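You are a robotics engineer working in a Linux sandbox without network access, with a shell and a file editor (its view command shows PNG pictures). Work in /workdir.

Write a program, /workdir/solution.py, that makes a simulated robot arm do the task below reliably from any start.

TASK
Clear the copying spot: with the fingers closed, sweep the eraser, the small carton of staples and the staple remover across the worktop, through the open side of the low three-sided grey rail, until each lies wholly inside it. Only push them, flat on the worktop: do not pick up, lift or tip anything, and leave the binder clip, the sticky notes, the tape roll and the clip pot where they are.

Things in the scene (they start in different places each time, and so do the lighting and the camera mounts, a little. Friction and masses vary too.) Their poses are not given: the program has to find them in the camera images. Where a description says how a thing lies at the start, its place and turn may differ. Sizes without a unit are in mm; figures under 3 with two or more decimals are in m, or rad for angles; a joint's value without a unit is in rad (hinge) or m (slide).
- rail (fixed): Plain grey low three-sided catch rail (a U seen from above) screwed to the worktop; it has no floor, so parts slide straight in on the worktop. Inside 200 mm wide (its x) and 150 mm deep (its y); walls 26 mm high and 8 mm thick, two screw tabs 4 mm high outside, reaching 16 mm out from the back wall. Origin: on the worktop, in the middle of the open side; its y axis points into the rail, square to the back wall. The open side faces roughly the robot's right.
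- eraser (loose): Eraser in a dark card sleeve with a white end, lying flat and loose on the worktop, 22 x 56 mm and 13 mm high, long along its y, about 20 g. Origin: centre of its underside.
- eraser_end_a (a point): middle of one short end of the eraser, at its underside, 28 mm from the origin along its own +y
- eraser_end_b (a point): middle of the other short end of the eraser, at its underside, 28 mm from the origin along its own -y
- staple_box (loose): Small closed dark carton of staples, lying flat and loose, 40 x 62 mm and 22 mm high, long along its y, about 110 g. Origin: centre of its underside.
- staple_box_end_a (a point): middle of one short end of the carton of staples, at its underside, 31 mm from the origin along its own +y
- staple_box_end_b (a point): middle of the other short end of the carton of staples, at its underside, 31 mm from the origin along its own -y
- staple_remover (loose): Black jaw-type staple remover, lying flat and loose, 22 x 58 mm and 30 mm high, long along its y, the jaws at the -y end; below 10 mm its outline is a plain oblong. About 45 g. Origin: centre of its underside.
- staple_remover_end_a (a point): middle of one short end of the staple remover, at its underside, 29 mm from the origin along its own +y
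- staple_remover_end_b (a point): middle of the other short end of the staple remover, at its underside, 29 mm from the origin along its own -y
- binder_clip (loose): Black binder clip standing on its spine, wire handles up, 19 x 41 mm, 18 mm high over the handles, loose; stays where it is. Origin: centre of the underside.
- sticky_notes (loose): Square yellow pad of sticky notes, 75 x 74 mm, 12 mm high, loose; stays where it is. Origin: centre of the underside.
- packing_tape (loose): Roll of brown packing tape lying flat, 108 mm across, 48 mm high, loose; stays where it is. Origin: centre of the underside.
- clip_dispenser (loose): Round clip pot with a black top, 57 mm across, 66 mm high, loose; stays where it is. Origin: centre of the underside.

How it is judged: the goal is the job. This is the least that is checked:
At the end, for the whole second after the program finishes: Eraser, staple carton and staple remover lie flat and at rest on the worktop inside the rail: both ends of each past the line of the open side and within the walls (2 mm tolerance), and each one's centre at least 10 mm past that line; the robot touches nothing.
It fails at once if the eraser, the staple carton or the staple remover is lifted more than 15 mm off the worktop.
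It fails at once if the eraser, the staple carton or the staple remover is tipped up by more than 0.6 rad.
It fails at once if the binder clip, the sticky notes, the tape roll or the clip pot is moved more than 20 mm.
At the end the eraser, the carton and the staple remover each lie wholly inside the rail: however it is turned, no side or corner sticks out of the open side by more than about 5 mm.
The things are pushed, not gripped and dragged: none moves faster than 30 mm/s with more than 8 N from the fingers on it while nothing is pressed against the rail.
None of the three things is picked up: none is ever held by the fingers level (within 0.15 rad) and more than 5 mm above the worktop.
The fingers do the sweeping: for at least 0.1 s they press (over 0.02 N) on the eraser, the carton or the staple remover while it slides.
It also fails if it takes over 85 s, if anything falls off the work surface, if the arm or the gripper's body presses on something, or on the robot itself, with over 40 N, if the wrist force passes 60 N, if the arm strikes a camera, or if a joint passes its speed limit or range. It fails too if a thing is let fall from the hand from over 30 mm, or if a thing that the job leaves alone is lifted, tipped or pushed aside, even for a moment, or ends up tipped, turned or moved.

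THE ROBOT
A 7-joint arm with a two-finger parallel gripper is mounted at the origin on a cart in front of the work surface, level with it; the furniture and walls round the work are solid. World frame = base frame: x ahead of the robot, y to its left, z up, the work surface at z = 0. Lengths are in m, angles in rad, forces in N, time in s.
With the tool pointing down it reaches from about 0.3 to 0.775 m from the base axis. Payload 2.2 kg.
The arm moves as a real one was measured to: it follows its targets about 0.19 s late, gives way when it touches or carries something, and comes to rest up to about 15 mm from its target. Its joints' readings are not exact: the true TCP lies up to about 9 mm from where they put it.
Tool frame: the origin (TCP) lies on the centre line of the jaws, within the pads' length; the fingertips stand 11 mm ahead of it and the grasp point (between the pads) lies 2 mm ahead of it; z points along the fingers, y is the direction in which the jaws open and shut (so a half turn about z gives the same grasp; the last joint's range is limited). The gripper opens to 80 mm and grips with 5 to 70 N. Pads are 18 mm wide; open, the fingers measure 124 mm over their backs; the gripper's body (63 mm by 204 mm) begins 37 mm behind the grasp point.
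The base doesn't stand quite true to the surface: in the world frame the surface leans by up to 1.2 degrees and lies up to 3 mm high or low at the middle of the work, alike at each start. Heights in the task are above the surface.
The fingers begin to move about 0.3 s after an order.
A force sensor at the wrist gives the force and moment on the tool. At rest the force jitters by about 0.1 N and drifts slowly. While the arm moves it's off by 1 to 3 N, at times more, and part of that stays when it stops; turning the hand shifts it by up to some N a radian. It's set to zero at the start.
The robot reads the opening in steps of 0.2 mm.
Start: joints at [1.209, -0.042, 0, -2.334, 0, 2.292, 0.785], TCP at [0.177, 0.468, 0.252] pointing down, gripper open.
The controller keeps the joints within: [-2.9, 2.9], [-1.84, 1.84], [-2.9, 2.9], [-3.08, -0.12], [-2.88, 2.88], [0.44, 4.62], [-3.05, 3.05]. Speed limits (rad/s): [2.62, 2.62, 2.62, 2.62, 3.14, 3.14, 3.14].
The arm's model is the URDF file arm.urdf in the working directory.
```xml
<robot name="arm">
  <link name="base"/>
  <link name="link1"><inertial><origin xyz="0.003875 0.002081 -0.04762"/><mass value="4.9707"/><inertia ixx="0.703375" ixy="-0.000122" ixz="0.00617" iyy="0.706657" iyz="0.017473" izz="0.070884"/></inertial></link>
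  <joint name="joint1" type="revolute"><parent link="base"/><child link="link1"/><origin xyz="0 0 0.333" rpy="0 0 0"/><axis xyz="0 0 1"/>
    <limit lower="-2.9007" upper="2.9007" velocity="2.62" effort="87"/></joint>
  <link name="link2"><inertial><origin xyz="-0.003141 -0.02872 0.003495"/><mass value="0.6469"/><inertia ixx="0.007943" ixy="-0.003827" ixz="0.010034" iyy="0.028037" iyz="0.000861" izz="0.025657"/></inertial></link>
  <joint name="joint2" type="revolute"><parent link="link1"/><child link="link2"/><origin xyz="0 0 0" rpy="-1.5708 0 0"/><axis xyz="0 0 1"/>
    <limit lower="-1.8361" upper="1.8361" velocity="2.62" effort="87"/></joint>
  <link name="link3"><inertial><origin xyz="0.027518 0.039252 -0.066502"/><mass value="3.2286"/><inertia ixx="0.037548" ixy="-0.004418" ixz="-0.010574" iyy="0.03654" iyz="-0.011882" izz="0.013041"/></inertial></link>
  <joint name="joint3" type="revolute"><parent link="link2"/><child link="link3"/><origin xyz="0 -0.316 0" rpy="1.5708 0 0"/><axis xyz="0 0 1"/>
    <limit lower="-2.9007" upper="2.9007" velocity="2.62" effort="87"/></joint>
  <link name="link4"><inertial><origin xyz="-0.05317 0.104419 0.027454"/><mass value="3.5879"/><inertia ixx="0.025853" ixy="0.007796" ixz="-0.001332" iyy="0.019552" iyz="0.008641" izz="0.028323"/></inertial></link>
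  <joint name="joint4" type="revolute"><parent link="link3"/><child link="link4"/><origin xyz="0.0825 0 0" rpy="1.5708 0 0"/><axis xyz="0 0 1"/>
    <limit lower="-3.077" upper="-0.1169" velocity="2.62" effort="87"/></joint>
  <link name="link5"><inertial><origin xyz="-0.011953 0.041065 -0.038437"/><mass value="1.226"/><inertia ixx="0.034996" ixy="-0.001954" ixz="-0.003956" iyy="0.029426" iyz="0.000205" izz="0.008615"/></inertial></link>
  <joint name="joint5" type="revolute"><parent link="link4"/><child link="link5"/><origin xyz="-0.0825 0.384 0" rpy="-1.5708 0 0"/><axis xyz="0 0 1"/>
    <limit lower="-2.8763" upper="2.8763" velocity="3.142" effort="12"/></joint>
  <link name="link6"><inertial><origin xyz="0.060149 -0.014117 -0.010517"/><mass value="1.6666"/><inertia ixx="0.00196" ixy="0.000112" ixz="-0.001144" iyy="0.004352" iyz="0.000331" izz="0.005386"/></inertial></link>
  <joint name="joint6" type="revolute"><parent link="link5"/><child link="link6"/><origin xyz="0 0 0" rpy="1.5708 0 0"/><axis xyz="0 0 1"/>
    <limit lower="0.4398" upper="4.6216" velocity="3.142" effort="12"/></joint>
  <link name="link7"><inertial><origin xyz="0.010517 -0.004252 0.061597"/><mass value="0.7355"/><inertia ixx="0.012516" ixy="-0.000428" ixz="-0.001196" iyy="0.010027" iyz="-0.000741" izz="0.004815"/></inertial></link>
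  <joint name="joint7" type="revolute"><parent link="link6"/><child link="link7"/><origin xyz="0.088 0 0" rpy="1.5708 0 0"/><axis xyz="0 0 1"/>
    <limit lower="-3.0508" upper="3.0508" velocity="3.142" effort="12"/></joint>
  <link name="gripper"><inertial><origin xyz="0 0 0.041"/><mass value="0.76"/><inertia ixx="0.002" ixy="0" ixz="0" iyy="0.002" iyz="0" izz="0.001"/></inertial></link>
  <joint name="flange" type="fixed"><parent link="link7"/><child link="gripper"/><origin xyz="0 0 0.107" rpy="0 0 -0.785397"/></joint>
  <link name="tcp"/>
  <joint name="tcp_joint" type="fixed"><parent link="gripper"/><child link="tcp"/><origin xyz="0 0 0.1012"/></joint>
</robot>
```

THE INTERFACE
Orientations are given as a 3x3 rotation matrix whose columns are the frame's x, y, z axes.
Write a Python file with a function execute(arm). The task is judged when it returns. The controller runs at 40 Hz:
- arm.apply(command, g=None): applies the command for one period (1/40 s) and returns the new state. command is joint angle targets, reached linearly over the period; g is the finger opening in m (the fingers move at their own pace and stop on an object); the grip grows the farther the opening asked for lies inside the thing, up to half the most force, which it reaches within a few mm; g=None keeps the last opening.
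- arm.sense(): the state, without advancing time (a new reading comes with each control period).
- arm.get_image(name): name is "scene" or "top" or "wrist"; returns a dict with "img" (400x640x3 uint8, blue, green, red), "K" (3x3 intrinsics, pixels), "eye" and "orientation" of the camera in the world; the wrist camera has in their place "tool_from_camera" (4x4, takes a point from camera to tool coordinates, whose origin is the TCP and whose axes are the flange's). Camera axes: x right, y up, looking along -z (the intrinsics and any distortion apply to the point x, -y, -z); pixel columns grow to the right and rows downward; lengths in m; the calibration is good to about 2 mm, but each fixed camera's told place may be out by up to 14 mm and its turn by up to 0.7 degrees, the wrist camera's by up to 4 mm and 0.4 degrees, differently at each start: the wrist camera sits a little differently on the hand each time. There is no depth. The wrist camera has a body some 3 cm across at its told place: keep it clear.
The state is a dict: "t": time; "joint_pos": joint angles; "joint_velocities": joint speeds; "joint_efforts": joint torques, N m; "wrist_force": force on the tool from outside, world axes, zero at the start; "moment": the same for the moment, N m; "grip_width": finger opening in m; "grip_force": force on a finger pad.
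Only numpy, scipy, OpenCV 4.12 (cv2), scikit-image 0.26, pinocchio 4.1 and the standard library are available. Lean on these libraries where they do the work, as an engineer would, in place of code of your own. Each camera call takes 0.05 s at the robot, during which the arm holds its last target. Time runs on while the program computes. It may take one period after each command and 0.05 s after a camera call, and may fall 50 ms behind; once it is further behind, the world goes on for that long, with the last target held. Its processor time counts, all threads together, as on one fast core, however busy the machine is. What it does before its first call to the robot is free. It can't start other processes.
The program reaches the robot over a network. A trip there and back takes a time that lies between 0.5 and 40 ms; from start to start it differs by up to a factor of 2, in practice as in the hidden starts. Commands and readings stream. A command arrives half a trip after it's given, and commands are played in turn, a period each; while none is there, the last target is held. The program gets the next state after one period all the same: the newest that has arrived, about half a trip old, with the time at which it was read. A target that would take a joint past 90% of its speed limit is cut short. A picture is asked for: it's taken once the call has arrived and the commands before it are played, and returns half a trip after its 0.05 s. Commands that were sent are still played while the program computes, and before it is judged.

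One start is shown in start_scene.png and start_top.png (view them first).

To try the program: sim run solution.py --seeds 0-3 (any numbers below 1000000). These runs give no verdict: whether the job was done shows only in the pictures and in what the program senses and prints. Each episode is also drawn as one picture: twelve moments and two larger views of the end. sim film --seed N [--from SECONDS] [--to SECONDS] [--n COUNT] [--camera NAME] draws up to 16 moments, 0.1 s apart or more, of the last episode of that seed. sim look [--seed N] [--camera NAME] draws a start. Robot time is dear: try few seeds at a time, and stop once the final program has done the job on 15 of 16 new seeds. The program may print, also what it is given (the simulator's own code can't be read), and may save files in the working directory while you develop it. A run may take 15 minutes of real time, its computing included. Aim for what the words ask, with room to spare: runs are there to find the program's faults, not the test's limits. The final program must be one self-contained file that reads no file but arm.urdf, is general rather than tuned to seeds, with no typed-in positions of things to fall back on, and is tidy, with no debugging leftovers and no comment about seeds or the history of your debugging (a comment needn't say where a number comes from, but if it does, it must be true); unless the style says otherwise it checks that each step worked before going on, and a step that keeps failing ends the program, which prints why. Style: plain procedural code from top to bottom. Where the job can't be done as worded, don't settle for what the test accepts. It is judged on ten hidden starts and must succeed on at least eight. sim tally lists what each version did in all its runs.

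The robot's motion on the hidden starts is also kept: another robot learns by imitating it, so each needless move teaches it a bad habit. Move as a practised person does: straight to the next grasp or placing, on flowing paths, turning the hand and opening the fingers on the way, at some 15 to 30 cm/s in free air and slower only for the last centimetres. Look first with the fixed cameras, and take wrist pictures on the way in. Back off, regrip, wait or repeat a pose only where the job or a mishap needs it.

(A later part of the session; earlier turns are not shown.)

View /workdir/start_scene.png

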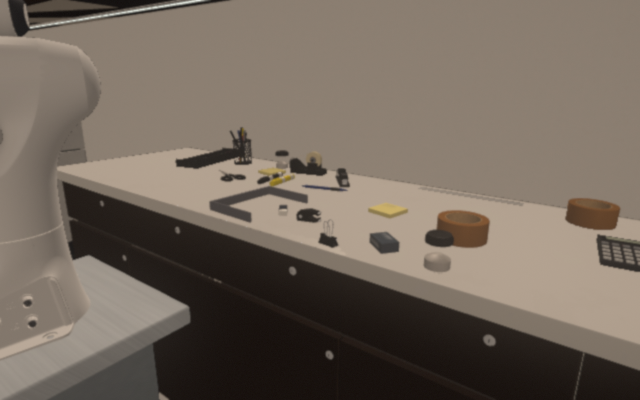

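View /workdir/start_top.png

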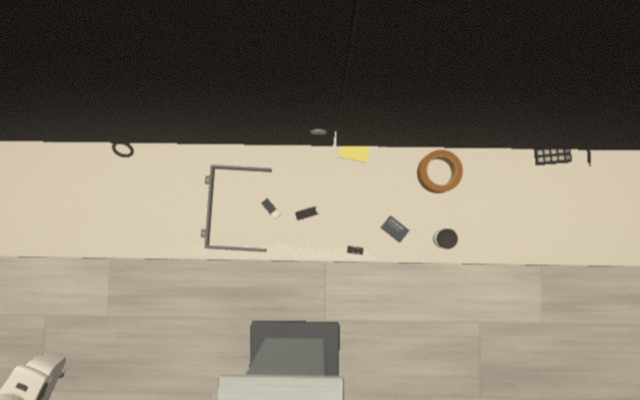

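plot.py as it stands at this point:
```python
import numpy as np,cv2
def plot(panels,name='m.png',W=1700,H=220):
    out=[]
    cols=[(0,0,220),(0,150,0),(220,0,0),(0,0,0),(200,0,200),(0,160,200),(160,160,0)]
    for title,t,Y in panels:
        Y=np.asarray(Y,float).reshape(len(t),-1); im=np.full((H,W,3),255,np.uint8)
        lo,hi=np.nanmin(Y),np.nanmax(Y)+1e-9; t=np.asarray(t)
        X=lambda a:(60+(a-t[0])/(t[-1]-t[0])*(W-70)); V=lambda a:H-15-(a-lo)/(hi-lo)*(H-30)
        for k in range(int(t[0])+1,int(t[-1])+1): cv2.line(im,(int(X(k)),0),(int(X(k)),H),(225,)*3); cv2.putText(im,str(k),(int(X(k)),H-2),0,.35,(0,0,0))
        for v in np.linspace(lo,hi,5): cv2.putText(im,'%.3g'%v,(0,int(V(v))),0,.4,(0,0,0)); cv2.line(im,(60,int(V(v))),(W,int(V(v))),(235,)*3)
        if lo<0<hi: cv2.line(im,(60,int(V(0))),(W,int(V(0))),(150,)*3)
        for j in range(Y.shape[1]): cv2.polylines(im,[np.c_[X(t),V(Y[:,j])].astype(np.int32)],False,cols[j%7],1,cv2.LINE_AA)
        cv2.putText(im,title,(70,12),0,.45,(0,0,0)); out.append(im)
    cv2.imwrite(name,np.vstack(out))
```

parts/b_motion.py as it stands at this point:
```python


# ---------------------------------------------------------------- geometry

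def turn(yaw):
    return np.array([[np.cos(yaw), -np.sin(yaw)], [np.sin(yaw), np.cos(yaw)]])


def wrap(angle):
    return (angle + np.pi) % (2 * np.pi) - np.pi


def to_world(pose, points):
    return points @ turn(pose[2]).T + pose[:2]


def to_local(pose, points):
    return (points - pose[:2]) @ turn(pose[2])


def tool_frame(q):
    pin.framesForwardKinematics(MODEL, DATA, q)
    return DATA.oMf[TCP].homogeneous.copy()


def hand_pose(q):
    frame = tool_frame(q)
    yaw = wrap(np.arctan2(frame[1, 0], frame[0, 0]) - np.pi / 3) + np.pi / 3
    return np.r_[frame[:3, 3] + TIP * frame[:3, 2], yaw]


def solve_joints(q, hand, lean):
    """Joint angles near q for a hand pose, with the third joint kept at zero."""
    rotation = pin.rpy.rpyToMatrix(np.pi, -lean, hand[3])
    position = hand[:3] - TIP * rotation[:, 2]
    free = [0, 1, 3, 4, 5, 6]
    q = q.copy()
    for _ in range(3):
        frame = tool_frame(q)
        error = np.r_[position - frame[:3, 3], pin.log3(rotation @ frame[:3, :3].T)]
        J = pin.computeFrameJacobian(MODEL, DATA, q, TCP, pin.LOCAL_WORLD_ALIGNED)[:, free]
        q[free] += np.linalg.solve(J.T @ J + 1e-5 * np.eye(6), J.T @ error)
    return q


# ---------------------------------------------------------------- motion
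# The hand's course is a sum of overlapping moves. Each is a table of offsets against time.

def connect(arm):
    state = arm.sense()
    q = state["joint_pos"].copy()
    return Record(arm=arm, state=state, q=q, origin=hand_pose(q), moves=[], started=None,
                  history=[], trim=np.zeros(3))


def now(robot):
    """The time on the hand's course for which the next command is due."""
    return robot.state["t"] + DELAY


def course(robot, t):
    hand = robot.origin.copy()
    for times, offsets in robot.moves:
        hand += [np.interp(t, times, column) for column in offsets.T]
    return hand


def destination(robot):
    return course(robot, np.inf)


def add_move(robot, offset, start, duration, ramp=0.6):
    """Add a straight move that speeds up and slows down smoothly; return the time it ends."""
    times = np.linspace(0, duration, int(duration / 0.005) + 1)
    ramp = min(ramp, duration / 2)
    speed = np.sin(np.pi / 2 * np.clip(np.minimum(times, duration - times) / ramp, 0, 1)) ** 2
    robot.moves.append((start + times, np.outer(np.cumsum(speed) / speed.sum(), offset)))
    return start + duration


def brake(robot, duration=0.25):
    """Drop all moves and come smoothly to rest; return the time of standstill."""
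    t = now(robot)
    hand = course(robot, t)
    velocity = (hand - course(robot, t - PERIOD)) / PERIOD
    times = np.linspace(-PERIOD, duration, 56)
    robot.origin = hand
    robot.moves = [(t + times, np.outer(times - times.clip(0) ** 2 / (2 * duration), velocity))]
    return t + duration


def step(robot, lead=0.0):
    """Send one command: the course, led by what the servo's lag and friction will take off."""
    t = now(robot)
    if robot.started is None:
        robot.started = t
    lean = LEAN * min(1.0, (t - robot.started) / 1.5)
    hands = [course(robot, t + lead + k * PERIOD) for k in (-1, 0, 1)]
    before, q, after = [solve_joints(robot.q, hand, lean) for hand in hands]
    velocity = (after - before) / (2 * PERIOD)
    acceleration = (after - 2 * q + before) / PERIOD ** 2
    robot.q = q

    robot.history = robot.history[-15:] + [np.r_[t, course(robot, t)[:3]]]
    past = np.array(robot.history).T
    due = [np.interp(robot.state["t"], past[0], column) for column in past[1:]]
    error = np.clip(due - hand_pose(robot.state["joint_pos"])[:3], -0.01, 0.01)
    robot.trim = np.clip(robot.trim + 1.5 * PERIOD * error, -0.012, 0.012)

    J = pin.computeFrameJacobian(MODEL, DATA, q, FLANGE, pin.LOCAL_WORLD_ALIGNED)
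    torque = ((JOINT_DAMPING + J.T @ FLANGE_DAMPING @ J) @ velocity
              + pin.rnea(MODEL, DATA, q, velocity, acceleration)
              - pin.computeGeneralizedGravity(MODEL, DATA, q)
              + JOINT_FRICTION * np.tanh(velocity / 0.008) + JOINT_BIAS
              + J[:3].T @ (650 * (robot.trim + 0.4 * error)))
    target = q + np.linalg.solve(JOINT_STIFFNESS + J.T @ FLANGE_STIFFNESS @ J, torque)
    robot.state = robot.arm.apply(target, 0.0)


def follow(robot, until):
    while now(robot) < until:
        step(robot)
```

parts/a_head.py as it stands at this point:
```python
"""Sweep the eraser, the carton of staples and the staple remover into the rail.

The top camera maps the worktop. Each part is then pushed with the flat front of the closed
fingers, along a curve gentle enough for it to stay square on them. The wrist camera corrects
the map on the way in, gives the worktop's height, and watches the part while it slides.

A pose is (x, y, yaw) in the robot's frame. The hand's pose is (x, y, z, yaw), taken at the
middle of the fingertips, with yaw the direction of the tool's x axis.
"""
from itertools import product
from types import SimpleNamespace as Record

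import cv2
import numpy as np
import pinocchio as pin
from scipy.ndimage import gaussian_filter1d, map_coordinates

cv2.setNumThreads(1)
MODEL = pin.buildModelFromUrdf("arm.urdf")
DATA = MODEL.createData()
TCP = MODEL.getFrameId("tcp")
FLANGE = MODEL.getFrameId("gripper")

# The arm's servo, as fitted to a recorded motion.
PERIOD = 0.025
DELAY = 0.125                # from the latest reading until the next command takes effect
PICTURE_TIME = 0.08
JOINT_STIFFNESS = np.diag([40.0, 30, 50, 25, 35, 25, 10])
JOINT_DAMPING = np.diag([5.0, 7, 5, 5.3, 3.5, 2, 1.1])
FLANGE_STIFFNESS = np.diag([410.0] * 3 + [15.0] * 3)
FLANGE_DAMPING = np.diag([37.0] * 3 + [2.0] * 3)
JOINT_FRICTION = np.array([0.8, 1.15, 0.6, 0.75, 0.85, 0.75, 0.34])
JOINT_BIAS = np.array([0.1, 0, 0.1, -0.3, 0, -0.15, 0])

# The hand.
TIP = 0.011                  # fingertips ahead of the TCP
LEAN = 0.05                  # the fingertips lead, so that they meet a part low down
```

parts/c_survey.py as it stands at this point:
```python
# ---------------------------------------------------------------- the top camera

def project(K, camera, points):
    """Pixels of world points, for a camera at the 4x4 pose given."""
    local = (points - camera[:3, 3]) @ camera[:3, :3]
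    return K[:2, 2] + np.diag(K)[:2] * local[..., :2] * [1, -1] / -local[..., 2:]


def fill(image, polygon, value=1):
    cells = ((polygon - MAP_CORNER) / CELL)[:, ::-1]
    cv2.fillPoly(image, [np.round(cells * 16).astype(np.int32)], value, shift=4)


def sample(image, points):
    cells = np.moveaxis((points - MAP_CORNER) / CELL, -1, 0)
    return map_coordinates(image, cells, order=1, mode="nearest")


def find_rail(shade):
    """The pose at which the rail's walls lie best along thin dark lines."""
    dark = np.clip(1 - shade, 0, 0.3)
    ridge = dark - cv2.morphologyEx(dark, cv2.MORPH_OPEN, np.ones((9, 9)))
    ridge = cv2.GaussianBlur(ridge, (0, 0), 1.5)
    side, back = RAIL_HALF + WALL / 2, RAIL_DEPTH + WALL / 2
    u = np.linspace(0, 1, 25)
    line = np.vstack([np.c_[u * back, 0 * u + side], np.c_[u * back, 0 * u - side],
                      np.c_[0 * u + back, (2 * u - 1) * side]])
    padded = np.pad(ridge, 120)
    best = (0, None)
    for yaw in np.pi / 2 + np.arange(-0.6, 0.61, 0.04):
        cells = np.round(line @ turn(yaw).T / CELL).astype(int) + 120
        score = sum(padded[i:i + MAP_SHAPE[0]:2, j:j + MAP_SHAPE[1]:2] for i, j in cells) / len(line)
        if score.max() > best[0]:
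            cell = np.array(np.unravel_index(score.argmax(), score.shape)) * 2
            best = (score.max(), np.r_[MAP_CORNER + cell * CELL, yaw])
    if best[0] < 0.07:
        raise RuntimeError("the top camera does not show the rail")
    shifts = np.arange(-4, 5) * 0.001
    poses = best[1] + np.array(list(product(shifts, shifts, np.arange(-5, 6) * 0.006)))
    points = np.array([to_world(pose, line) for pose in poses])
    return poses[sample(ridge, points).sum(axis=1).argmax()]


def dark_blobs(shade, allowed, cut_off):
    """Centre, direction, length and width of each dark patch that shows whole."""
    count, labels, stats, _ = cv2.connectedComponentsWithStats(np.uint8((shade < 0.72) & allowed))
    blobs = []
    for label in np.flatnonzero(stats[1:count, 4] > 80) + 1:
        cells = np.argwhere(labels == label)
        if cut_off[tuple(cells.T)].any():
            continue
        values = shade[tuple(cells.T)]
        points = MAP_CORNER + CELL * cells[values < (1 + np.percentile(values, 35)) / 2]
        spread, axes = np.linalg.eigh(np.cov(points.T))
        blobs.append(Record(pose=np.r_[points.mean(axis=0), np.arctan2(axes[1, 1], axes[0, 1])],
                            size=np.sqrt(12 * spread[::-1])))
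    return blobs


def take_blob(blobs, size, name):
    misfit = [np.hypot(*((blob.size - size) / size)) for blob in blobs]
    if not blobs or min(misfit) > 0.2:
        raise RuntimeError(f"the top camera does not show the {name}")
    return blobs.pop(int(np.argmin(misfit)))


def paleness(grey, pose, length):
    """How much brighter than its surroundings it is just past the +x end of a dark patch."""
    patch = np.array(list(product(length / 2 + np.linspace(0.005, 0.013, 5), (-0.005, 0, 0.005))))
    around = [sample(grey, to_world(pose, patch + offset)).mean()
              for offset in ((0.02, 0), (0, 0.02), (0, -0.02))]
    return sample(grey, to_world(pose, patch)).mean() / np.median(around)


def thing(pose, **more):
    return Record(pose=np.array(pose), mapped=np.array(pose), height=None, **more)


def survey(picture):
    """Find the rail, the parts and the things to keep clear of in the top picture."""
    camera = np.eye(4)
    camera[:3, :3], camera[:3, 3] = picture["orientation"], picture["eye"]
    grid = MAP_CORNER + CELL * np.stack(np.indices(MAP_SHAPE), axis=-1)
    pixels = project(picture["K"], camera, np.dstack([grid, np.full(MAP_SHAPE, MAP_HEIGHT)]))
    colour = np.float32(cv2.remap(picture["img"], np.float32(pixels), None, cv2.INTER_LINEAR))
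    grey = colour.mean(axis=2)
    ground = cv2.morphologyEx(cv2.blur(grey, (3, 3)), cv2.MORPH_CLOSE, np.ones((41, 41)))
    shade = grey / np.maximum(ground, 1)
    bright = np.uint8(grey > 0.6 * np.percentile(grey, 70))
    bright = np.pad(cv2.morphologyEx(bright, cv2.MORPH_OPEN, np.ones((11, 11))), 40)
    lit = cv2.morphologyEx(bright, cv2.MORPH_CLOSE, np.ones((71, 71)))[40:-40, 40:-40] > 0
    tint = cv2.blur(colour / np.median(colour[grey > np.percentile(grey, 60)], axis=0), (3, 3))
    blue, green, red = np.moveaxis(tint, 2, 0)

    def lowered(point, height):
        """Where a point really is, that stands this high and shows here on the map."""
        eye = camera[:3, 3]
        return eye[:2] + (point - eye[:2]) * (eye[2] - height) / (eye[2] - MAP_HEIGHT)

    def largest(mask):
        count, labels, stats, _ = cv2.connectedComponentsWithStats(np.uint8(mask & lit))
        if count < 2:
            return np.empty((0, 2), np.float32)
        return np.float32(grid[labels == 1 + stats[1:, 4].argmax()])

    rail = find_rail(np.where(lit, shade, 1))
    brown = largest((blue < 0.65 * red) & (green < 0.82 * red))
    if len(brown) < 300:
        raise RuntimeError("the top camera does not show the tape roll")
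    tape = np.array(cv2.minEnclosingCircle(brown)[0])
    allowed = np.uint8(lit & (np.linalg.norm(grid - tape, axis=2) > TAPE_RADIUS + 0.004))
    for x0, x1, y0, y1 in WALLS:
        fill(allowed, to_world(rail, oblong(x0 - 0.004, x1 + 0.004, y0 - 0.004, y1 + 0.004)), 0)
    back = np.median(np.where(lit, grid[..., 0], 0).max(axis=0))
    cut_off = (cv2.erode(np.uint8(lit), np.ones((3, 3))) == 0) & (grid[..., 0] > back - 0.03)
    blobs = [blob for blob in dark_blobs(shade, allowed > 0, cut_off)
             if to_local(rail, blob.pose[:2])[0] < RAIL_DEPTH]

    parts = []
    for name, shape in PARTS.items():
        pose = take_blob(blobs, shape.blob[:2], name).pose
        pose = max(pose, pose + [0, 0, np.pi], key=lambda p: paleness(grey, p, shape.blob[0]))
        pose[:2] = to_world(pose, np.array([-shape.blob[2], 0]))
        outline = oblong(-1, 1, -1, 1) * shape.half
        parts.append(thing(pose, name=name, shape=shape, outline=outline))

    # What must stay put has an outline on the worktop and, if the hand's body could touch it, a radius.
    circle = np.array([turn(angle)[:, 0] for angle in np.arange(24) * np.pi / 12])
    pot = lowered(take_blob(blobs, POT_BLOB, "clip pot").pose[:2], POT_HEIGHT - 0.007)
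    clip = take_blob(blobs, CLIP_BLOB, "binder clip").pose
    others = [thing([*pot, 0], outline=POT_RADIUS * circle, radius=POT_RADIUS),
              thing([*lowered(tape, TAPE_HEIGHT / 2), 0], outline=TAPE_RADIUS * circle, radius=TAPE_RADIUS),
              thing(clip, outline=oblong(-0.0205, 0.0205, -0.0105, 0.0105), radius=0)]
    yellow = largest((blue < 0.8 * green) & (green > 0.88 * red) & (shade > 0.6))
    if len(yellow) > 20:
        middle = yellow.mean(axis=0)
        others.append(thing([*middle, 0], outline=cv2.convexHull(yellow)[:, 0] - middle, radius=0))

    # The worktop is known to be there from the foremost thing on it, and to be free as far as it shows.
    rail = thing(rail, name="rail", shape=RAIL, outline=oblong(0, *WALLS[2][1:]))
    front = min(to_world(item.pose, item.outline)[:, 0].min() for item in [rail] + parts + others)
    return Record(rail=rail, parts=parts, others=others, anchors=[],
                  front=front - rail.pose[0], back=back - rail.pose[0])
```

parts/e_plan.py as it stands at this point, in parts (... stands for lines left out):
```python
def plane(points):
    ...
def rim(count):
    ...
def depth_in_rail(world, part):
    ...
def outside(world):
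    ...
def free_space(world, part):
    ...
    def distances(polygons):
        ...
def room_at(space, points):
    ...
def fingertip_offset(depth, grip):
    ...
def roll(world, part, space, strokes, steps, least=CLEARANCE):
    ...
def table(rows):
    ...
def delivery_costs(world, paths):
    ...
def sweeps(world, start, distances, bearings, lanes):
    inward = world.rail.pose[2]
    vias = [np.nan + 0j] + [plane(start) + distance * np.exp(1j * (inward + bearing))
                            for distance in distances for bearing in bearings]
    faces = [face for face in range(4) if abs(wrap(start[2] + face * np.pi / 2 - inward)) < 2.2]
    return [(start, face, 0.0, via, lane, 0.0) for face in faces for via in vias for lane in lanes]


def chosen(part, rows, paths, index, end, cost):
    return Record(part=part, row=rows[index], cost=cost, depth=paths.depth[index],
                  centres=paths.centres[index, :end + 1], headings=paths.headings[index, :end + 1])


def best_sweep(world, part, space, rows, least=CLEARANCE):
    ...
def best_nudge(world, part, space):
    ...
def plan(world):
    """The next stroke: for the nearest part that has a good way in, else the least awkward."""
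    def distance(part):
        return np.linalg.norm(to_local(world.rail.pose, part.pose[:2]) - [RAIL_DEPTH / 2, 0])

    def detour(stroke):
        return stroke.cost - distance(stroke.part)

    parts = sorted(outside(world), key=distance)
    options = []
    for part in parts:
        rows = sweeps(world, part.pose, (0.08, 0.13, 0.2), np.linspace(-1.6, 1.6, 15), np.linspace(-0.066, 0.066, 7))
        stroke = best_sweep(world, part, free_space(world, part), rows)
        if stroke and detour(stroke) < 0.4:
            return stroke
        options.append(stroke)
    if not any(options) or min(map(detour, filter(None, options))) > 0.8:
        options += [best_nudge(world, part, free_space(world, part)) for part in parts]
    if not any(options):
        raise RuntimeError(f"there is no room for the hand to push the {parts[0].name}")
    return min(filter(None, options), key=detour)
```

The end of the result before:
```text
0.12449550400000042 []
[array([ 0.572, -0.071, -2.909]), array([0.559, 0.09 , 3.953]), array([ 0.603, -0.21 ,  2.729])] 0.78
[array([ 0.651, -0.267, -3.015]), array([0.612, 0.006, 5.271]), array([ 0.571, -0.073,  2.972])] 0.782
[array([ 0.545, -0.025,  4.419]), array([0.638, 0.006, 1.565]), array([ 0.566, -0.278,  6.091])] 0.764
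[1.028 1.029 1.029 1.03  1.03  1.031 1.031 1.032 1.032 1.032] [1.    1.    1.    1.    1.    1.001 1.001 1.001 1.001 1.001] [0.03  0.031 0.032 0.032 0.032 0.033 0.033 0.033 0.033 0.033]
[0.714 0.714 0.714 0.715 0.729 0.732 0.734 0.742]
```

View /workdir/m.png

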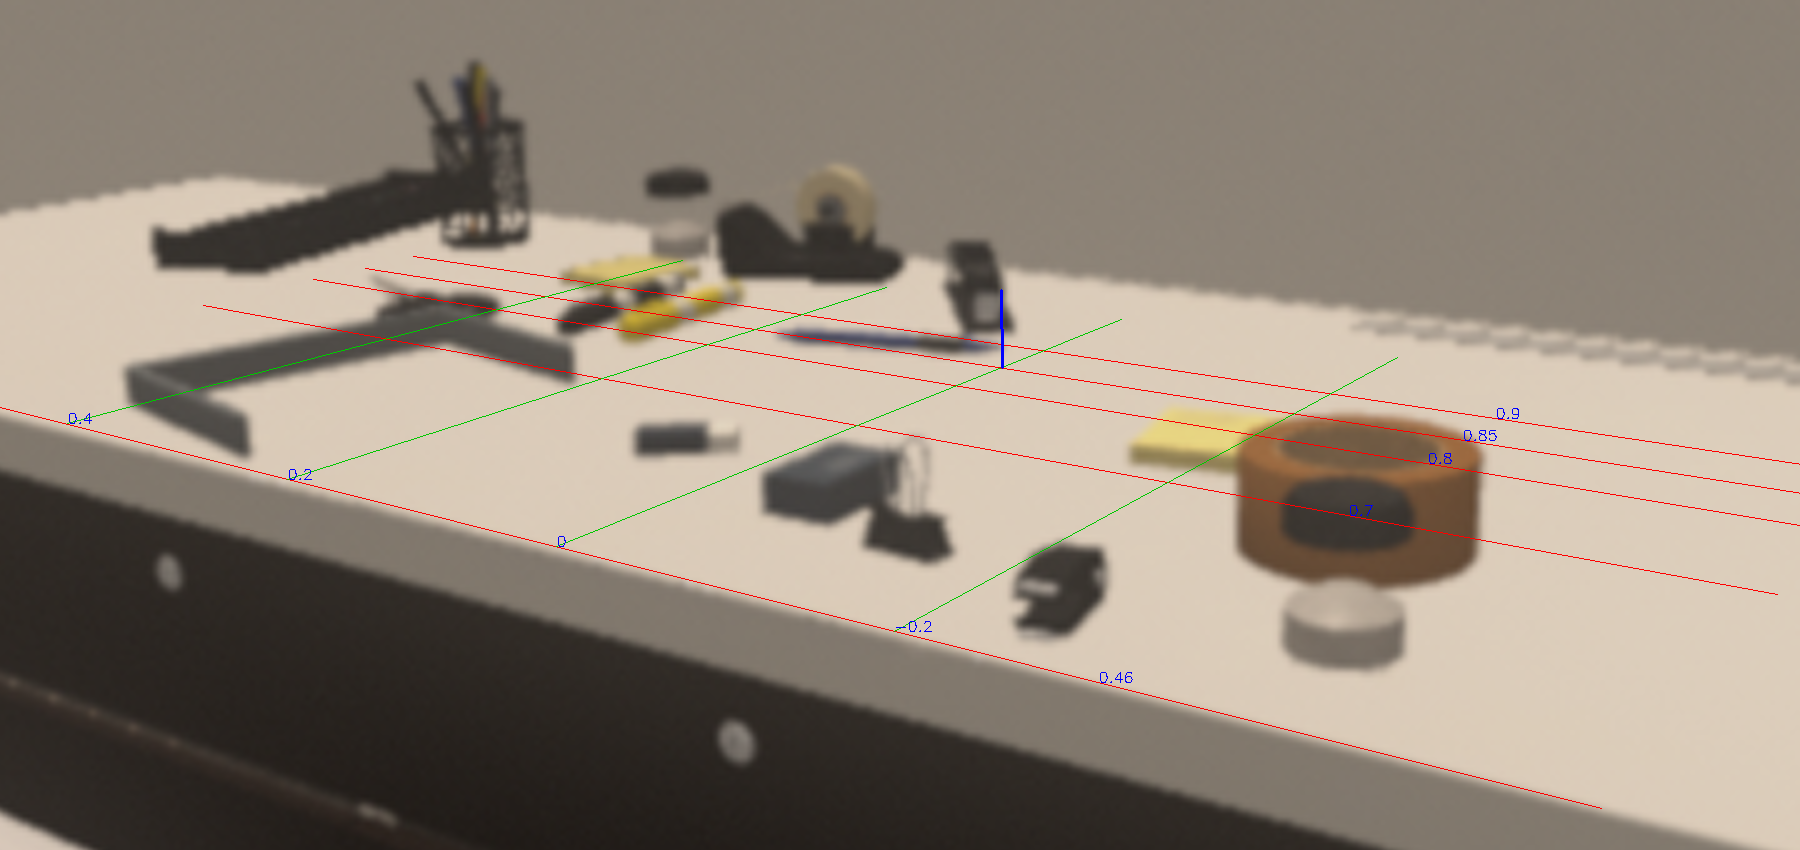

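```bash
cd /workdir; python3 - <<'E'
s=open('parts/b_motion.py').read()
s=s.replace("return np.r_[frame[:3, 3] + TIP * frame[:3, 2], yaw]","return np.r_[frame[:3, 3] + TIP * frame[:3, 2], yaw, np.arcsin(frame[2, 0])]")
s=s.replace("def solve_joints(q, hand, lean):","def solve_joints(q, hand):").replace("np.pi, -lean,","np.pi, -hand[4],").replace("robot.q, hand, lean)","robot.q, hand)")
s=s.replace("""    if robot.started is None:
        robot.started = t
    lean = LEAN * min(1.0, (t - robot.started) / 1.5)
""","").replace(""" moves=[], started=None,
                  history=[], trim=np.zeros(3))""",""" moves=[], history=[],
                  trim=np.zeros(3), mount=None)""")
s=s.replace("""    robot.q = q

""","""    robot.q = q
    while robot.moves and robot.moves[0][0][-1] < t - 2 * PERIOD:
        robot.origin += robot.moves.pop(0)[1][-1]

""")
s=s.replace('''def follow(robot, until):
    while now(robot) < until:
        step(robot)
''','''def follow(robot, until, resting_force=None):
    """Run the course until the time given. Given a resting force, stop early on meeting resistance."""
    pressed = 0
    while now(robot) < until:
        step(robot)
        if resting_force is not None:
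            force = np.linalg.norm(robot.state["wrist_force"] - resting_force)
            pressed = pressed + 1 if force > FORCE_LIMIT else 0
            if pressed == 2:
                return False
    return True
''')
open('parts/b_motion.py','w').write(s)
s=open('parts/a_head.py').read()
s=s.replace("LEAN = 0.05                  # the fingertips lead, so that they meet a part low down\n","")
s=s.replace("""The hand's pose is (x, y, z, yaw), taken at the
middle of the fingertips, with yaw the direction of the tool's x axis.""","""The hand's pose is (x, y, z, yaw, lean), taken at
the middle of the fingertips: yaw is the direction of the tool's x axis, and with a positive lean
the fingertips are ahead of the wrist in that direction.""")
open('parts/a_head.py','w').write(s)
s=open('parts/a2_const.py').read()
s+='''LEAN = 0.04                  # the fingertips lead, so that they meet a part low down
SKIM = 0.005                 # the fingertips' height over the worktop
LOW_HOVER, HOVER = 0.05, 0.072
TRAVEL_SPEED, TURN_SPEED = 0.28, 1.3
PUSH_SPEED, PUSH_TURN_SPEED, CONTACT_SPEED, PUSH_ACCELERATION = 0.14, 0.9, 0.035, 0.25
FORCE_LIMIT = 8.0
MAX_MISHAPS, TIME_LIMIT = 5, 74.0
'''
open('parts/a2_const.py','w').write(s)
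s=open('parts/c_survey.py').read()
s=s.replace('''def thing(pose, **more):
    return Record(pose=np.array(pose), mapped=np.array(pose), height=None, **more)''','''def thing(pose, **more):
    """`doubt` is that of the wrist camera's fix, `offset` how far that fix lay from the map."""
    return Record(pose=np.array(pose), mapped=np.array(pose), doubt=None, offset=None, **more)''')
s=s.replace("anchors=[],","heights=[],").replace("parts.append(thing(pose, name=name, shape=shape, outline=outline))",'parts.append(thing(pose, name=name, shape=shape, outline=outline, moved=False,\n                           either_way=name == "remover"))')
s=s.replace('rail = thing(rail, name="rail", shape=RAIL, outline=oblong(0, *WALLS[2][1:]))','rail = thing(rail, name="rail", shape=RAIL, outline=oblong(0, *WALLS[2][1:]), moved=False,\n                 either_way=False)')
open('parts/c_survey.py','w').write(s)
E
cat >> parts/d_wrist.py <<'E'


def wrist_view(robot):
    """Take a wrist picture without stopping."""
    step(robot, lead=PICTURE_TIME / 2)
    before = robot.state
    picture = robot.arm.get_image("wrist")
    robot.state = after = robot.arm.sense()
    span = max(after["t"] - before["t"], PICTURE_AGE)
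    change = after["joint_pos"] - before["joint_pos"]
    q = after["joint_pos"] - change * PICTURE_AGE / span
    view = Record(grey=np.float32(cv2.cvtColor(picture["img"], cv2.COLOR_BGR2GRAY)), K=picture["K"],
                  camera=picture["tool_from_camera"].copy(), fingers=None, hand=hand_pose(q))
    view.speed = np.linalg.norm(hand_pose(q + change)[:3] - view.hand[:3]) / span

    # The pads show where the camera really sits on the hand.
    if len(robot.pads) < 5 and after["grip_width"] < 0.002:
        fit = locate(view, PADS, np.zeros(4), 0.008, 0)
        if fit and fit.match > 0.55:
            robot.pads.append(fit.state[[0, 1, 3]])
    if robot.pads:
        view.camera[:3, 3] -= np.median(robot.pads, axis=0)
    view.fingers = np.float64(cv2.convexHull(np.float32(project(view.K, view.camera, FINGERS)))[:, 0])
    view.camera = tool_frame(q) @ view.camera
    return view


def level(world, point):
    """The worktop's height at a point, from a plane through the sightings, near ones counting most."""
    if not world.heights:
        return 0.0
    x, y, z, doubt = np.array(world.heights).T
    A = np.c_[np.ones_like(x), x - point[0], y - point[1]]
    weights = 1 / (doubt ** 2 + (0.01 * np.hypot(A[:, 1], A[:, 2])) ** 2)
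    prior = np.diag(np.array([0.008, 0.012, 0.012]) ** -2)
    return np.linalg.solve(A.T @ (weights[:, None] * A) + prior, A.T @ (weights * z))[0]


def sight(world, view, item):
    """Look for the rail or a part where it should be, and update it; say whether it was found."""
    guess = np.r_[item.pose, level(world, item.pose)]
    if item.doubt is None:
        search, swing = (0.018 if world.heights else 0.032), 0.1
    else:
        search, swing = np.clip(4 * item.doubt, 0.008, 0.04), np.clip(60 * item.doubt, 0.1, 1.5) * item.moved
    swing = 0.03 if item is world.rail else max(swing, 0.1)
    centres = np.array([solid.mean(axis=0) for solid in item.shape.solids])
    if not in_view(view, pixels_at(view, centres, guess)).any():
        return False
    guesses = [guess, guess + [0, 0, np.pi, 0]][:1 + item.either_way]
    fits = sorted(filter(None, (locate(view, item.shape, g, search, swing) for g in guesses)),
                  key=lambda fit: -fit.match)
    if not fits or fits[0].match < 0.6 or fits[0].shown < 0.4 or fits[0].doubt[:2].max() > 0.002:
        return False
    fit = fits[0]
    if len(fits) == 2 and fit.shown > 0.9 and fit.match > fits[1].match + 0.12:
        item.either_way = False

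    # A fix is worth less from far off to the side, and at speed.
    aside = np.linalg.norm(to_world(fit.state, centres[:, :2]).mean(axis=0) - view.camera[:2, 3])
    blur = 0.0003 + 0.2 * aside ** 2 + 0.008 * view.speed
    doubt = fit.doubt[:2].max() + blur + 0.001 * (item is world.rail)
    error = fit.state[:3] - item.pose
    error[2] = (error[2] + np.pi / 2) % np.pi - np.pi / 2
    if item.doubt is None or np.linalg.norm(error[:2]) > 3 * (doubt + item.doubt):
        share, item.doubt = 1.0, doubt
    else:
        drifted = item.doubt + 0.0005
        share = drifted ** 2 / (drifted ** 2 + doubt ** 2)
        item.doubt = np.sqrt(share) * doubt
    item.pose = fit.state[:3] - (1 - share) * error
    world.heights.append([*fit.state[[0, 1, 3]], fit.doubt[3] + 0.0003 + 0.3 * aside ** 2
                          + 0.004 * (item is world.rail)])
    if not item.moved:
        item.offset = np.r_[item.pose[:2] - item.mapped[:2], item.doubt]
    return True


def look(robot, world, items):
    """Sight these things in one wrist picture, and shift the unseen ones along with them."""
    view = wrist_view(robot)
    found = [item.name for item in items if sight(world, view, item)]
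    anchors = [item for item in [world.rail] + world.parts if item.offset is not None]
    for item in [world.rail] + world.parts + world.others:
        if anchors and item.doubt is None:
            weights = [1 / (a.offset[2] ** 2 + (0.015 * np.linalg.norm(a.mapped[:2] - item.mapped[:2])) ** 2)
                       for a in anchors]
            item.pose[:2] = item.mapped[:2] + np.average([a.offset[:2] for a in anchors], 0, weights)
    return found
E
sed -i 's/mount=None)/pads=[])/' parts/b_motion.py
sed -i 's/^PICTURE_TIME = 0.08/PICTURE_TIME = 0.08          # the pause in the commands for a picture\nPICTURE_AGE = 0.05           # from a picture to the reading that comes back with it/' parts/a_head.py
cat > parts/f_act.py <<'E'


# ---------------------------------------------------------------- the job

def face_now(stroke):
    """The stroke's face, for the part as it is now believed to lie."""
    return int(np.round((stroke.headings[0] - stroke.part.pose[2]) / (np.pi / 2))) % 4


def landing(stroke):
    """The (x, y, yaw) at which the fingers come down behind the part."""
    pose, grip = stroke.part.pose, stroke.row[2]
    heading = stroke.headings[0] + wrap(pose[2] + face_now(stroke) * np.pi / 2 - stroke.headings[0])
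    point = plane(pose) + (fingertip_offset(stroke.depth, grip) - RUN_UP) * np.exp(1j * heading)
    return np.array([point.real, point.imag, heading + grip])


def steer(robot, stroke, start, duration):
    """Move the hand's destination over the stroke's landing place."""
    x, y, yaw = landing(stroke) - destination(robot)[[0, 1, 3]]
    return add_move(robot, [x, y, 0, yaw, 0], start, duration)


def rise_to(robot, height, start, duration):
    return add_move(robot, [0, 0, height - destination(robot)[2], 0, 0], start, duration)


def refit(world, stroke):
    """The stroke planned afresh on the same face, or None if it no longer fits."""
    part, face = stroke.part, face_now(stroke)
    space = free_space(world, part)
    if np.isnan(stroke.row[4]):
        rows = [(part.pose, face) + stroke.row[2:]]
        paths = roll(world, part, space, table(rows), len(stroke.centres), 0.6 * CLEARANCE)
        end = np.isfinite(paths.costs[0]).sum() - 1
        return chosen(part, rows, paths, 0, end, stroke.cost) if end >= max(3, len(stroke.centres) - 3) else None
    rows = [row for row in all_sweeps(world, part) if row[1] == face]
    return best_sweep(world, part, space, rows, 0.6 * CLEARANCE) if rows else None


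def withdraw(robot, world, heading):
    """Draw the fingers back off the part and up; return the time they are up."""
    t = now(robot)
    add_move(robot, [-0.006 * np.cos(heading), -0.006 * np.sin(heading), 0, 0, 0], t, 0.35)
    return rise_to(robot, level(world, destination(robot)) + HOVER, t + 0.1, 0.6)


def approach(robot, world, stroke):
    """Travel to just above the landing place, looking on the way; return the refitted stroke."""
    part, hand, start = stroke.part, destination(robot), now(robot)
    first = not world.heights
    rising = course(robot, start)[2] < hand[2] - 0.03
    start += 0.3 * rising
    offset = landing(stroke) - hand[[0, 1, 3]]
    cruise = max(np.linalg.norm([*offset[:2], hand[2] - HOVER]) / TRAVEL_SPEED, abs(offset[2]) / TURN_SPEED)
    duration = max(cruise + min(0.6, 0.3 + cruise), 0.75)
    arrival = steer(robot, stroke, start, duration)
    floor = level(world, part.pose)
    add_move(robot, [0, 0, floor + HOVER - hand[2], 0, LEAN - hand[4]], start, duration)
    rise_to(robot, floor + LOW_HOVER, arrival - 0.4, 0.8)

    if rising and duration > 1.3:
        follow(robot, start + 0.35)
        look(robot, world, [world.rail] + [other for other in world.parts if other.moved])
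    for before in (1.3, 0.9, 0.5) if first else (0.5,):
        follow(robot, arrival - before)
        look(robot, world, [part] + [world.rail] * first)
        steer(robot, stroke, now(robot), max(0.5, before))
    follow(robot, arrival - 0.15)
    if not look(robot, world, [part]):
        return None
    stroke = refit(world, stroke)
    return stroke


def add_push(robot, stroke, start):
    """Add the hand's path along the stroke, at the pace it allows; return its start and end times."""
    grip = stroke.row[2]
    tips = stroke.centres + fingertip_offset(stroke.depth, grip) * np.exp(1j * stroke.headings)
    tips = np.r_[tips[0] - RUN_UP * np.exp(1j * stroke.headings[0]), tips]
    path = np.c_[tips.real, tips.imag, 0 * tips.real, np.r_[stroke.headings[0], stroke.headings], 0 * tips.real]
    # What the last look changed at the start is worked off along the way.
    slack = destination(robot)[:2] - path[0, :2]
    path[:, :2] += np.outer(np.clip(1 - (np.arange(len(path)) - 1) * STRIDE / 0.25, 0, 1), slack)
    lengths = np.linalg.norm(np.diff(path[:, :2], axis=0), axis=1)
    limits = np.minimum(PUSH_SPEED, PUSH_TURN_SPEED * lengths / (np.abs(np.diff(path[:, 3])) + 1e-9))
    limits[[0, -1]] = CONTACT_SPEED
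    way = np.cumsum(lengths)
    speeds = np.sqrt((limits ** 2 + 2 * PUSH_ACCELERATION * np.abs(way[:, None] - way)).min(axis=1))
    stamps = 0.15 + np.r_[0, np.cumsum(lengths / speeds)]
    times = np.arange(0, stamps[-1] + 0.15, 0.005)
    offsets = np.array([np.interp(times, stamps, column) for column in (path - path[0]).T]).T
    offsets = gaussian_filter1d(offsets, 12, axis=0, mode="nearest", truncate=2.5)
    robot.moves.append((start + times, offsets))
    return start + stamps[1], start + times[-1]


def riding_pose(stroke, hand):
    """Where the part is if it lies square on the fingers."""
    heading = hand[3] - stroke.row[2]
    centre = plane(hand) - fingertip_offset(stroke.depth, stroke.row[2]) * np.exp(1j * heading)
    return np.array([centre.real, centre.imag, heading - stroke.row[1] * np.pi / 2])


def push(robot, world, stroke):
    """Come down behind the part and push it along the stroke; return what went wrong, if anything."""
    part, watched = stroke.part, stroke.row[2] == 0
    start = now(robot)
    steer(robot, stroke, start, 0.4)
    down = rise_to(robot, level(world, landing(stroke)) + SKIM, start, 0.9)
    follow(robot, start + 0.2)
    if look(robot, world, [part]):
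        steer(robot, stroke, now(robot), 0.35)
        rise_to(robot, level(world, landing(stroke)) + SKIM, now(robot), 0.5)
    stroke.row = (part.pose, face_now(stroke)) + stroke.row[2:]
    resting_force = robot.state["wrist_force"].copy()
    if not follow(robot, down - 0.3, resting_force):
        return "the fingers came down on something"

    contact, end = add_push(robot, stroke, now(robot))
    part.moved, unseen = True, 0
    slip = np.zeros(3)
    for moment in np.linspace(contact + 0.3, end, int(np.ceil((end - contact) / 0.45))):
        free = follow(robot, moment, resting_force)
        view = wrist_view(robot) if free and watched else None
        riding = riding_pose(stroke, view.hand if view else hand_pose(robot.state["joint_pos"]))
        part.pose, part.doubt = np.r_[to_world(riding, slip[:2]), riding[2] + slip[2]], 0.003
        if not free:
            return "the hand met resistance"
        if not watched:
            continue
        if not sight(world, view, part):
            unseen += 1
            if unseen == 2:
                return f"lost sight of the {part.name}"
            continue
        unseen = 0
        slip = np.r_[to_local(riding, part.pose[:2]), (part.pose[2] - riding[2] + np.pi / 2) % np.pi - np.pi / 2]
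        if moment < end:
            if np.linalg.norm(slip[:2]) > 0.012 or abs(slip[2]) > 0.3:
                return f"the {part.name} slipped off the fingers"
            rise_to(robot, level(world, course(robot, now(robot) + 0.5)) + SKIM, now(robot), 0.5)
    return None


def execute(arm):
    try:
        world = survey(arm.get_image("top"))
        clear_spot(connect(arm), world)
    except RuntimeError as error:
        print(f"Stopped: {error}.")
    else:
        print("The eraser, the carton and the staple remover lie inside the rail.")


def next_stroke(robot, world):
    if now(robot) > TIME_LIMIT:
        raise RuntimeError("time has run out")
    stroke = plan(world)
    step(robot)
    return stroke


def clear_spot(robot, world):
    mishaps = 0
    stroke = next_stroke(robot, world)
    while True:
        part = stroke.part
        stroke = approach(robot, world, stroke)
        if stroke is None:
            trouble = f"the {part.name} was not as mapped"
            follow(robot, rise_to(robot, level(world, part.pose) + HOVER, now(robot), 0.6))
        else:
            trouble = push(robot, world, stroke)
            if trouble:
                follow(robot, brake(robot))
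            heading = destination(robot)[3] - stroke.row[2]
            if not trouble and depth_in_rail(world, part) > INSIDE and outside(world):
                stroke = next_stroke(robot, world)
                withdraw(robot, world, heading)
                continue
            follow(robot, withdraw(robot, world, heading))

        # After a nudge, a mishap or the last sweep: see from above how things lie.
        if trouble:
            mishaps += 1
            print(f"At {now(robot):.1f} s {trouble}.")
            if mishaps == MAX_MISHAPS:
                raise RuntimeError(f"too many mishaps, the last being that {trouble}")
        if trouble or depth_in_rail(world, part) < INSIDE:
            part.doubt = 0.01
        found = look(robot, world, [world.rail] + world.parts)
        if not outside(world) and part.name in found:
            return
        stroke = next_stroke(robot, world)
E
python3 - <<'E'
s=open('parts/e_plan.py').read()
s=s.replace("""        rows = sweeps(world, part.pose, (0.08, 0.13, 0.2), np.linspace(-1.6, 1.6, 15), np.linspace(-0.066, 0.066, 7))
        stroke = best_sweep(world, part, free_space(world, part), rows)""","""        stroke = best_sweep(world, part, free_space(world, part), all_sweeps(world, part))""")
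s=s.replace("def chosen(","""def all_sweeps(world, part):
    return sweeps(world, part.pose.copy(), (0.08, 0.13, 0.2), np.linspace(-1.6, 1.6, 15),
                  np.linspace(-0.066, 0.066, 7))


def chosen(""")
open('parts/e_plan.py','w').write(s)
E
cat > mk.sh <<'E'
cat parts/{a_head,a2_const,b_motion,c_survey,d_wrist,e_plan,f_act}.py > solution.py; cp solution.py dev.py
cat solution.py parts/z_log.py > run.py
E
cat > parts/z_log.py <<'E'

import pickle,glob,time
LOG=dict(steps=[],pics=[],ev=[],sights=[],strokes=[]); G={}
_step,_view,_sight,_push,_survey,_exec,_locate=step,wrist_view,sight,push,survey,execute,locate
def step(r,lead=0.):
    G['r']=r; _step(r,lead); LOG['steps'].append((r.state,course(r,r.state['t']),r.q.copy()))
def wrist_view(r):
    v=_view(r); LOG['pics'].append((r.state['t'],v)); return v
def locate(v,sh,*a):
    f=_locate(v,sh,*a); G.setdefault('f',[]).append(f); return f
def sight(w,v,it):
    G['f']=[]; p0=it.pose.copy(); ok=_sight(w,v,it)
    LOG['sights'].append((len(LOG['pics'])-1,it.name,ok,p0,it.pose.copy(),G['f'],level(w,v.hand),G.get('s'))); return ok
def push(r,w,s):
    G['s']=len(LOG['strokes']); t=now(r); LOG['strokes'].append([t,s]); out=_push(r,w,s); LOG['strokes'][-1]+=[now(r),out,[o.pose.copy() for o in w.others]]; G['s']=None; return out
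def survey(p):
    LOG['top']=p; w=_survey(p); G['w']=w; return w
def execute(arm):
    try: _exec(arm)
    finally:
        LOG['top2']=arm.get_image('top'); LOG['w']=G.get('w'); LOG['pads']=G['r'].pads
        for t,v in LOG['pics']: v.grey=np.uint8(v.grey)
        k=len(glob.glob('data/run*.pkl')); pickle.dump(LOG,open(f'data/run{k}.pkl','wb'))
        print('log',k,[(s[1].part.name,s[1].row[1],round(s[1].row[2],1),round(s[1].cost,2),round(s[0],1)) for s in LOG['strokes']],'depth',[round(depth_in_rail(G['w'],p),3) for p in G['w'].parts])
E
bash mk.sh
cat > an.py <<'E'
import pickle,sys,numpy as np,cv2,dev as S
from plot import plot
np.set_printoptions(precision=1,suppress=True,linewidth=170)
L=pickle.load(open(f'data/run{sys.argv[1]}.pkl','rb')); w=L['w']; sh={i.name:i.shape for i in w.parts+[w.rail]}
print('pads',np.array(L['pads'])*1e3)
ims=[cv2.cvtColor(cv2.convertScaleAbs(v.grey,alpha=1.4),8) for t,v in L['pics']]
for i,name,ok,p0,p1,fs,lev,k in L['sights']:
    t,v=L['pics'][i]; fs=sorted([f for f in fs if f],key=lambda f:-f.match)
    if not fs: 
        if k is not None: print(i,name,'nofit')
        continue
    f=fs[0]; rel=S.to_local(v.hand[[0,1,3]],f.state[:2])*1e3; a=(f.state[2]-v.hand[3]+np.pi/4)%(np.pi/2)-np.pi/4
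    print('%2d %5.1f %-7s %s s%s'%(i,t,name,'ok' if ok else 'NO',k),'d',(f.state[:2]-p0[:2])*1e3,'rel',rel,'%.2f'%a,'z %.1f lev %.1f tip %.1f'%(f.state[3]*1e3,lev*1e3,(v.hand[2]-f.state[3])*1e3),'m',' '.join('%.2f'%g.match for g in fs),'sh %.2f'%f.shown,f.doubt[[0,1,3]]*1e3)
    for q in S.pixels_at(v,S.silhouette(v,sh[name],f.state)[0],f.state): cv2.circle(ims[i],tuple(np.round(q).astype(int).tolist()),2,(0,255,0) if ok else (0,0,255),-1)
ims=[cv2.putText(cv2.resize(m,None,fx=.4,fy=.4,interpolation=cv2.INTER_AREA),str(i),(5,20),0,.6,(0,0,255)) for i,m in enumerate(ims)]
while len(ims)%7: ims.append(0*ims[0])
cv2.imwrite('m2.png',np.vstack([np.hstack(ims[i:i+7]) for i in range(0,len(ims),7)]))
log=L['steps'];T=np.array([l[0]['t'] for l in log]);R=np.array([l[1] for l in log]);H=np.array([S.hand_pose(l[0]['joint_pos']) for l in log])
plot([('z',T,H[:,2].clip(0,.08)),('speed',T,np.linalg.norm(np.gradient(H[:,:3],T,axis=0),axis=1)),('err',T,(H-R)[:,:3].clip(-.008,.008)*1e3),('yaw',T,H[:,3:]),('f',T,[l[0]['wrist_force'] for l in log]),('dt',T,np.r_[0,np.diff(T)])],H=170)
E
sim run run.py --seeds 1-1; python3 an.py 0
```

```text
seed 1: ran (22.36 s, 0.28 s of it while the program computed)
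  peaks (forces smoothed over 0.04 s; joint_speed as a share of its limit): {'wrist_N': 2.14, 'joint_speed': 0.44}
  printed:
    The eraser, the carton and the staple remover lie inside the rail.
    log 0 [('eraser', 3, 0.0, np.float64(0.31), 3.3), ('remover', 2, 0.0, np.float64(0.48), 9.3), ('carton', 1, 0.0, np.float64(0.53), 15.3)] depth [np.float64(0.071), np.float64(0.021), np.float64(0.06)]
seed 1 drawn, picture: /workdir/pics/film_4_1.png
1 run
pads [[-0.6 -2.  -0.1]
 [-0.6 -2.  -0.1]
 [-1.2 -2.   1.1]
 [-0.6 -2.   0. ]
 [-0.9 -2.   0.4]]
 0   2.0 rail    ok sNone d [ 18.4 -13. ] rel [-158.8 -112.8] -0.41 z 5.9 lev 1.1 tip 143.4 m 0.70 0.68 sh 0.77 [0.4 0.2 0.4]
 1   2.4 rail    NO sNone d [-590.6 -136. ] rel [219. 470.] -0.73 z 1.1 lev 1.1 tip 118.8 m 0.83 0.58 sh 1.00 [0.7 0.1 0.8]
 2   2.8 rail    NO sNone d [ 0.4 -3.9] rel [ 22.2 -59.3] 0.64 z 1.8 lev 1.1 tip 89.8 m 0.74 0.68 sh 0.28 [0.3 0.2 0.4]
 3   3.2 eraser  ok sNone d [ 0.7 -7.4] rel [17.5  8.7] 0.05 z -0.0 lev 0.0 tip 71.4 m 0.99 0.68 sh 1.00 [0.3 0.2 1. ]
 4   3.5 eraser  ok s0 d [-0.  -0.5] rel [25.5  4.9] 0.03 z -0.1 lev -0.0 tip 52.6 m 0.98 sh 1.00 [0.2 0.2 0.7]
 5   4.6 eraser  ok s0 d [3.8 0.2] rel [17.  -2.3] 0.02 z 0.8 lev 0.3 tip 3.9 m 0.98 sh 0.76 [0.2 0.1 0.3]
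 6   5.0 eraser  ok s0 d [ 0.4 -0.2] rel [17.  -2.2] 0.01 z 0.6 lev 0.4 tip 4.4 m 0.98 sh 0.77 [0.1 0.1 0.3]
 7   5.5 eraser  ok s0 d [ 0.3 -0. ] rel [16.9 -2.5] -0.02 z 0.2 lev 0.3 tip 5.2 m 0.98 sh 0.77 [0.1 0.2 0.3]
 8   6.0 eraser  ok s0 d [ 0.1 -0.1] rel [16.9 -2.5] -0.02 z -0.8 lev -0.2 tip 6.3 m 0.98 sh 0.78 [0.1 0.2 0.3]
 9   6.4 eraser  ok s0 d [ 0.1 -0. ] rel [16.8 -2.5] -0.02 z -1.7 lev -1.0 tip 6.4 m 0.98 sh 0.78 [0.1 0.2 0.3]
10   6.9 eraser  ok s0 d [-0.1  0.1] rel [17.  -2.4] -0.01 z -2.4 lev -1.6 tip 6.5 m 0.98 sh 0.78 [0.1 0.2 0.3]
11   7.8 rail    NO sNone d [ 1.5 -4.5] rel [-51.6 -39.8] -0.00 z 0.3 lev -1.4 tip 66.2 m 0.51 sh 0.88 [0.1 0.1 0.2]
11   7.8 eraser  ok sNone d [ 0.9 -1. ] rel [34.8  1.2] -0.00 z -4.3 lev -1.9 tip 70.8 m 0.99 sh 1.00 [0.1 0.2 0.9]
12   8.8 remover ok sNone d [-1.9 -4.6] rel [-24.4 -33. ] -0.01 z 1.0 lev 0.9 tip 72.1 m 0.93 0.74 sh 0.73 [0.3 0.6 1.3]
13   9.2 remover ok sNone d [-2.6  1.7] rel [39.6  1.2] 0.01 z 2.7 lev 2.5 tip 67.9 m 0.96 0.74 sh 1.00 [0.1 0.2 0.6]
14   9.5 remover ok s1 d [-0.2 -0.2] rel [47.   2.4] -0.00 z 2.6 lev 2.8 tip 52.8 m 0.95 sh 1.00 [0.1 0.1 0.4]
15  10.6 remover ok s1 d [-1.1 -2.7] rel [35.5  1.4] 0.01 z 3.6 lev 3.0 tip 4.5 m 0.96 sh 0.72 [0.1 0.1 0.3]
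16  11.0 remover ok s1 d [-0.1 -0.4] rel [35.5  1.4] 0.01 z 2.4 lev 2.5 tip 4.3 m 0.96 sh 0.72 [0.1 0.1 0.3]
17  11.4 remover ok s1 d [-0.  -0.1] rel [35.5  1.3] 0.01 z 1.2 lev 1.7 tip 4.9 m 0.96 sh 0.72 [0.1 0.1 0.3]
18  11.8 remover ok s1 d [-0. -0.] rel [35.5  1.4] 0.01 z 0.1 lev 0.6 tip 5.3 m 0.96 sh 0.72 [0.1 0.1 0.3]
19  12.3 remover ok s1 d [-0.1 -0. ] rel [35.5  1.4] 0.01 z -1.0 lev -0.4 tip 5.7 m 0.96 sh 0.73 [0.1 0.1 0.3]
20  12.7 remover ok s1 d [-0.1 -0.1] rel [35.4  1.5] 0.01 z -1.8 lev -1.2 tip 5.9 m 0.96 sh 0.73 [0.1 0.1 0.3]
21  13.2 remover ok s1 d [0.1 0. ] rel [35.4  1.5] 0.01 z -2.0 lev -1.5 tip 5.7 m 0.95 sh 0.73 [0.1 0.1 0.3]
22  14.0 rail    NO sNone d [-0.7 -5.3] rel [-38.7  38.6] 0.06 z -2.4 lev -1.2 tip 70.7 m 0.51 sh 0.65 [0.2 0.2 0.2]
22  14.0 eraser  ok sNone d [-1.5 -2.3] rel [43.7 85.6] 0.07 z -5.7 lev -1.2 tip 74.0 m 0.99 sh 1.00 [0.5 0.2 0.9]
22  14.0 remover ok sNone d [ 0.5 -1.5] rel [56.7  1.4] 0.07 z -3.9 lev -1.5 tip 72.2 m 0.95 sh 1.00 [0.1 0.1 0.6]
23  14.9 carton  ok sNone d [-0.3  0.6] rel [-14.4 -53.8] -0.25 z 3.9 lev 2.0 tip 70.6 m 0.97 sh 0.98 [0.1 0.3 0.4]
24  15.2 carton  ok sNone d [-1.3  1.5] rel [33.8 -3.3] -0.02 z 3.7 lev 3.2 tip 69.1 m 0.98 sh 1.00 [0.1 0.1 0.4]
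25  15.5 carton  ok s2 d [-0.4 -0.3] rel [36.5  1.6] 0.00 z 3.6 lev 3.5 tip 53.8 m 0.98 sh 1.00 [0.1 0.1 0.3]
26  16.6 carton  ok s2 d [-2.4 -1. ] rel [26.5  0.6] -0.00 z 3.8 lev 3.6 tip 4.8 m 0.94 sh 0.84 [0.1 0.1 0.1]
27  17.1 carton  ok s2 d [-0.2 -0.2] rel [26.5  0.6] -0.01 z 3.7 lev 3.6 tip 5.1 m 0.93 sh 0.85 [0.1 0.1 0.1]
28  17.5 carton  ok s2 d [0.1 0. ] rel [26.6  0.5] -0.01 z 3.4 lev 3.4 tip 5.2 m 0.93 sh 0.85 [0.1 0.1 0.1]
29  18.0 carton  ok s2 d [0.1 0.1] rel [26.6  0.4] -0.01 z 2.8 lev 3.0 tip 5.3 m 0.92 sh 0.85 [0.1 0.1 0.1]
30  18.4 carton  ok s2 d [-0.  0.] rel [26.6  0.5] -0.01 z 1.5 lev 2.0 tip 5.3 m 0.91 sh 0.85 [0.1 0.1 0.1]
31  18.8 carton  ok s2 d [-0.1 -0. ] rel [26.6  0.6] -0.00 z 0.1 lev 0.9 tip 5.3 m 0.93 sh 0.85 [0.1 0.1 0.1]
32  19.3 carton  ok s2 d [-0.1 -0.1] rel [26.6  0.7] 0.00 z -1.1 lev -0.2 tip 5.4 m 0.93 sh 0.85 [0.1 0.1 0.1]
33  19.7 carton  ok s2 d [ 0. -0.] rel [26.5  0.7] 0.00 z -2.0 lev -1.2 tip 5.7 m 0.94 sh 0.85 [0.1 0.1 0.1]
34  20.1 carton  ok s2 d [ 0.2 -0. ] rel [26.5  0.5] -0.00 z -2.3 lev -1.6 tip 6.3 m 0.94 sh 0.85 [0.1 0.1 0.1]
35  21.0 rail    NO sNone d [-0.3 -2.4] rel [-14.  -18.5] -0.05 z 0.1 lev -1.5 tip 69.2 m 0.54 sh 0.53 [0.1 0.2 0.2]
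35  21.0 eraser  ok sNone d [0.1 0.1] rel [72.  18.3] -0.04 z -3.7 lev -1.6 tip 73.0 m 0.99 sh 1.00 [0.2 0.1 0.8]
35  21.0 carton  ok sNone d [ 0.7 -0.5] rel [31.6  1.1] -0.00 z -3.4 lev -1.7 tip 72.7 m 0.97 sh 1.00 [0.1 0.1 0.4]
35  21.0 remover ok sNone d [2.2 1.3] rel [ 76.  -67.2] -0.04 z -5.1 lev -1.7 tip 74.4 m 0.89 sh 1.00 [0.2 0.1 0.5]
```

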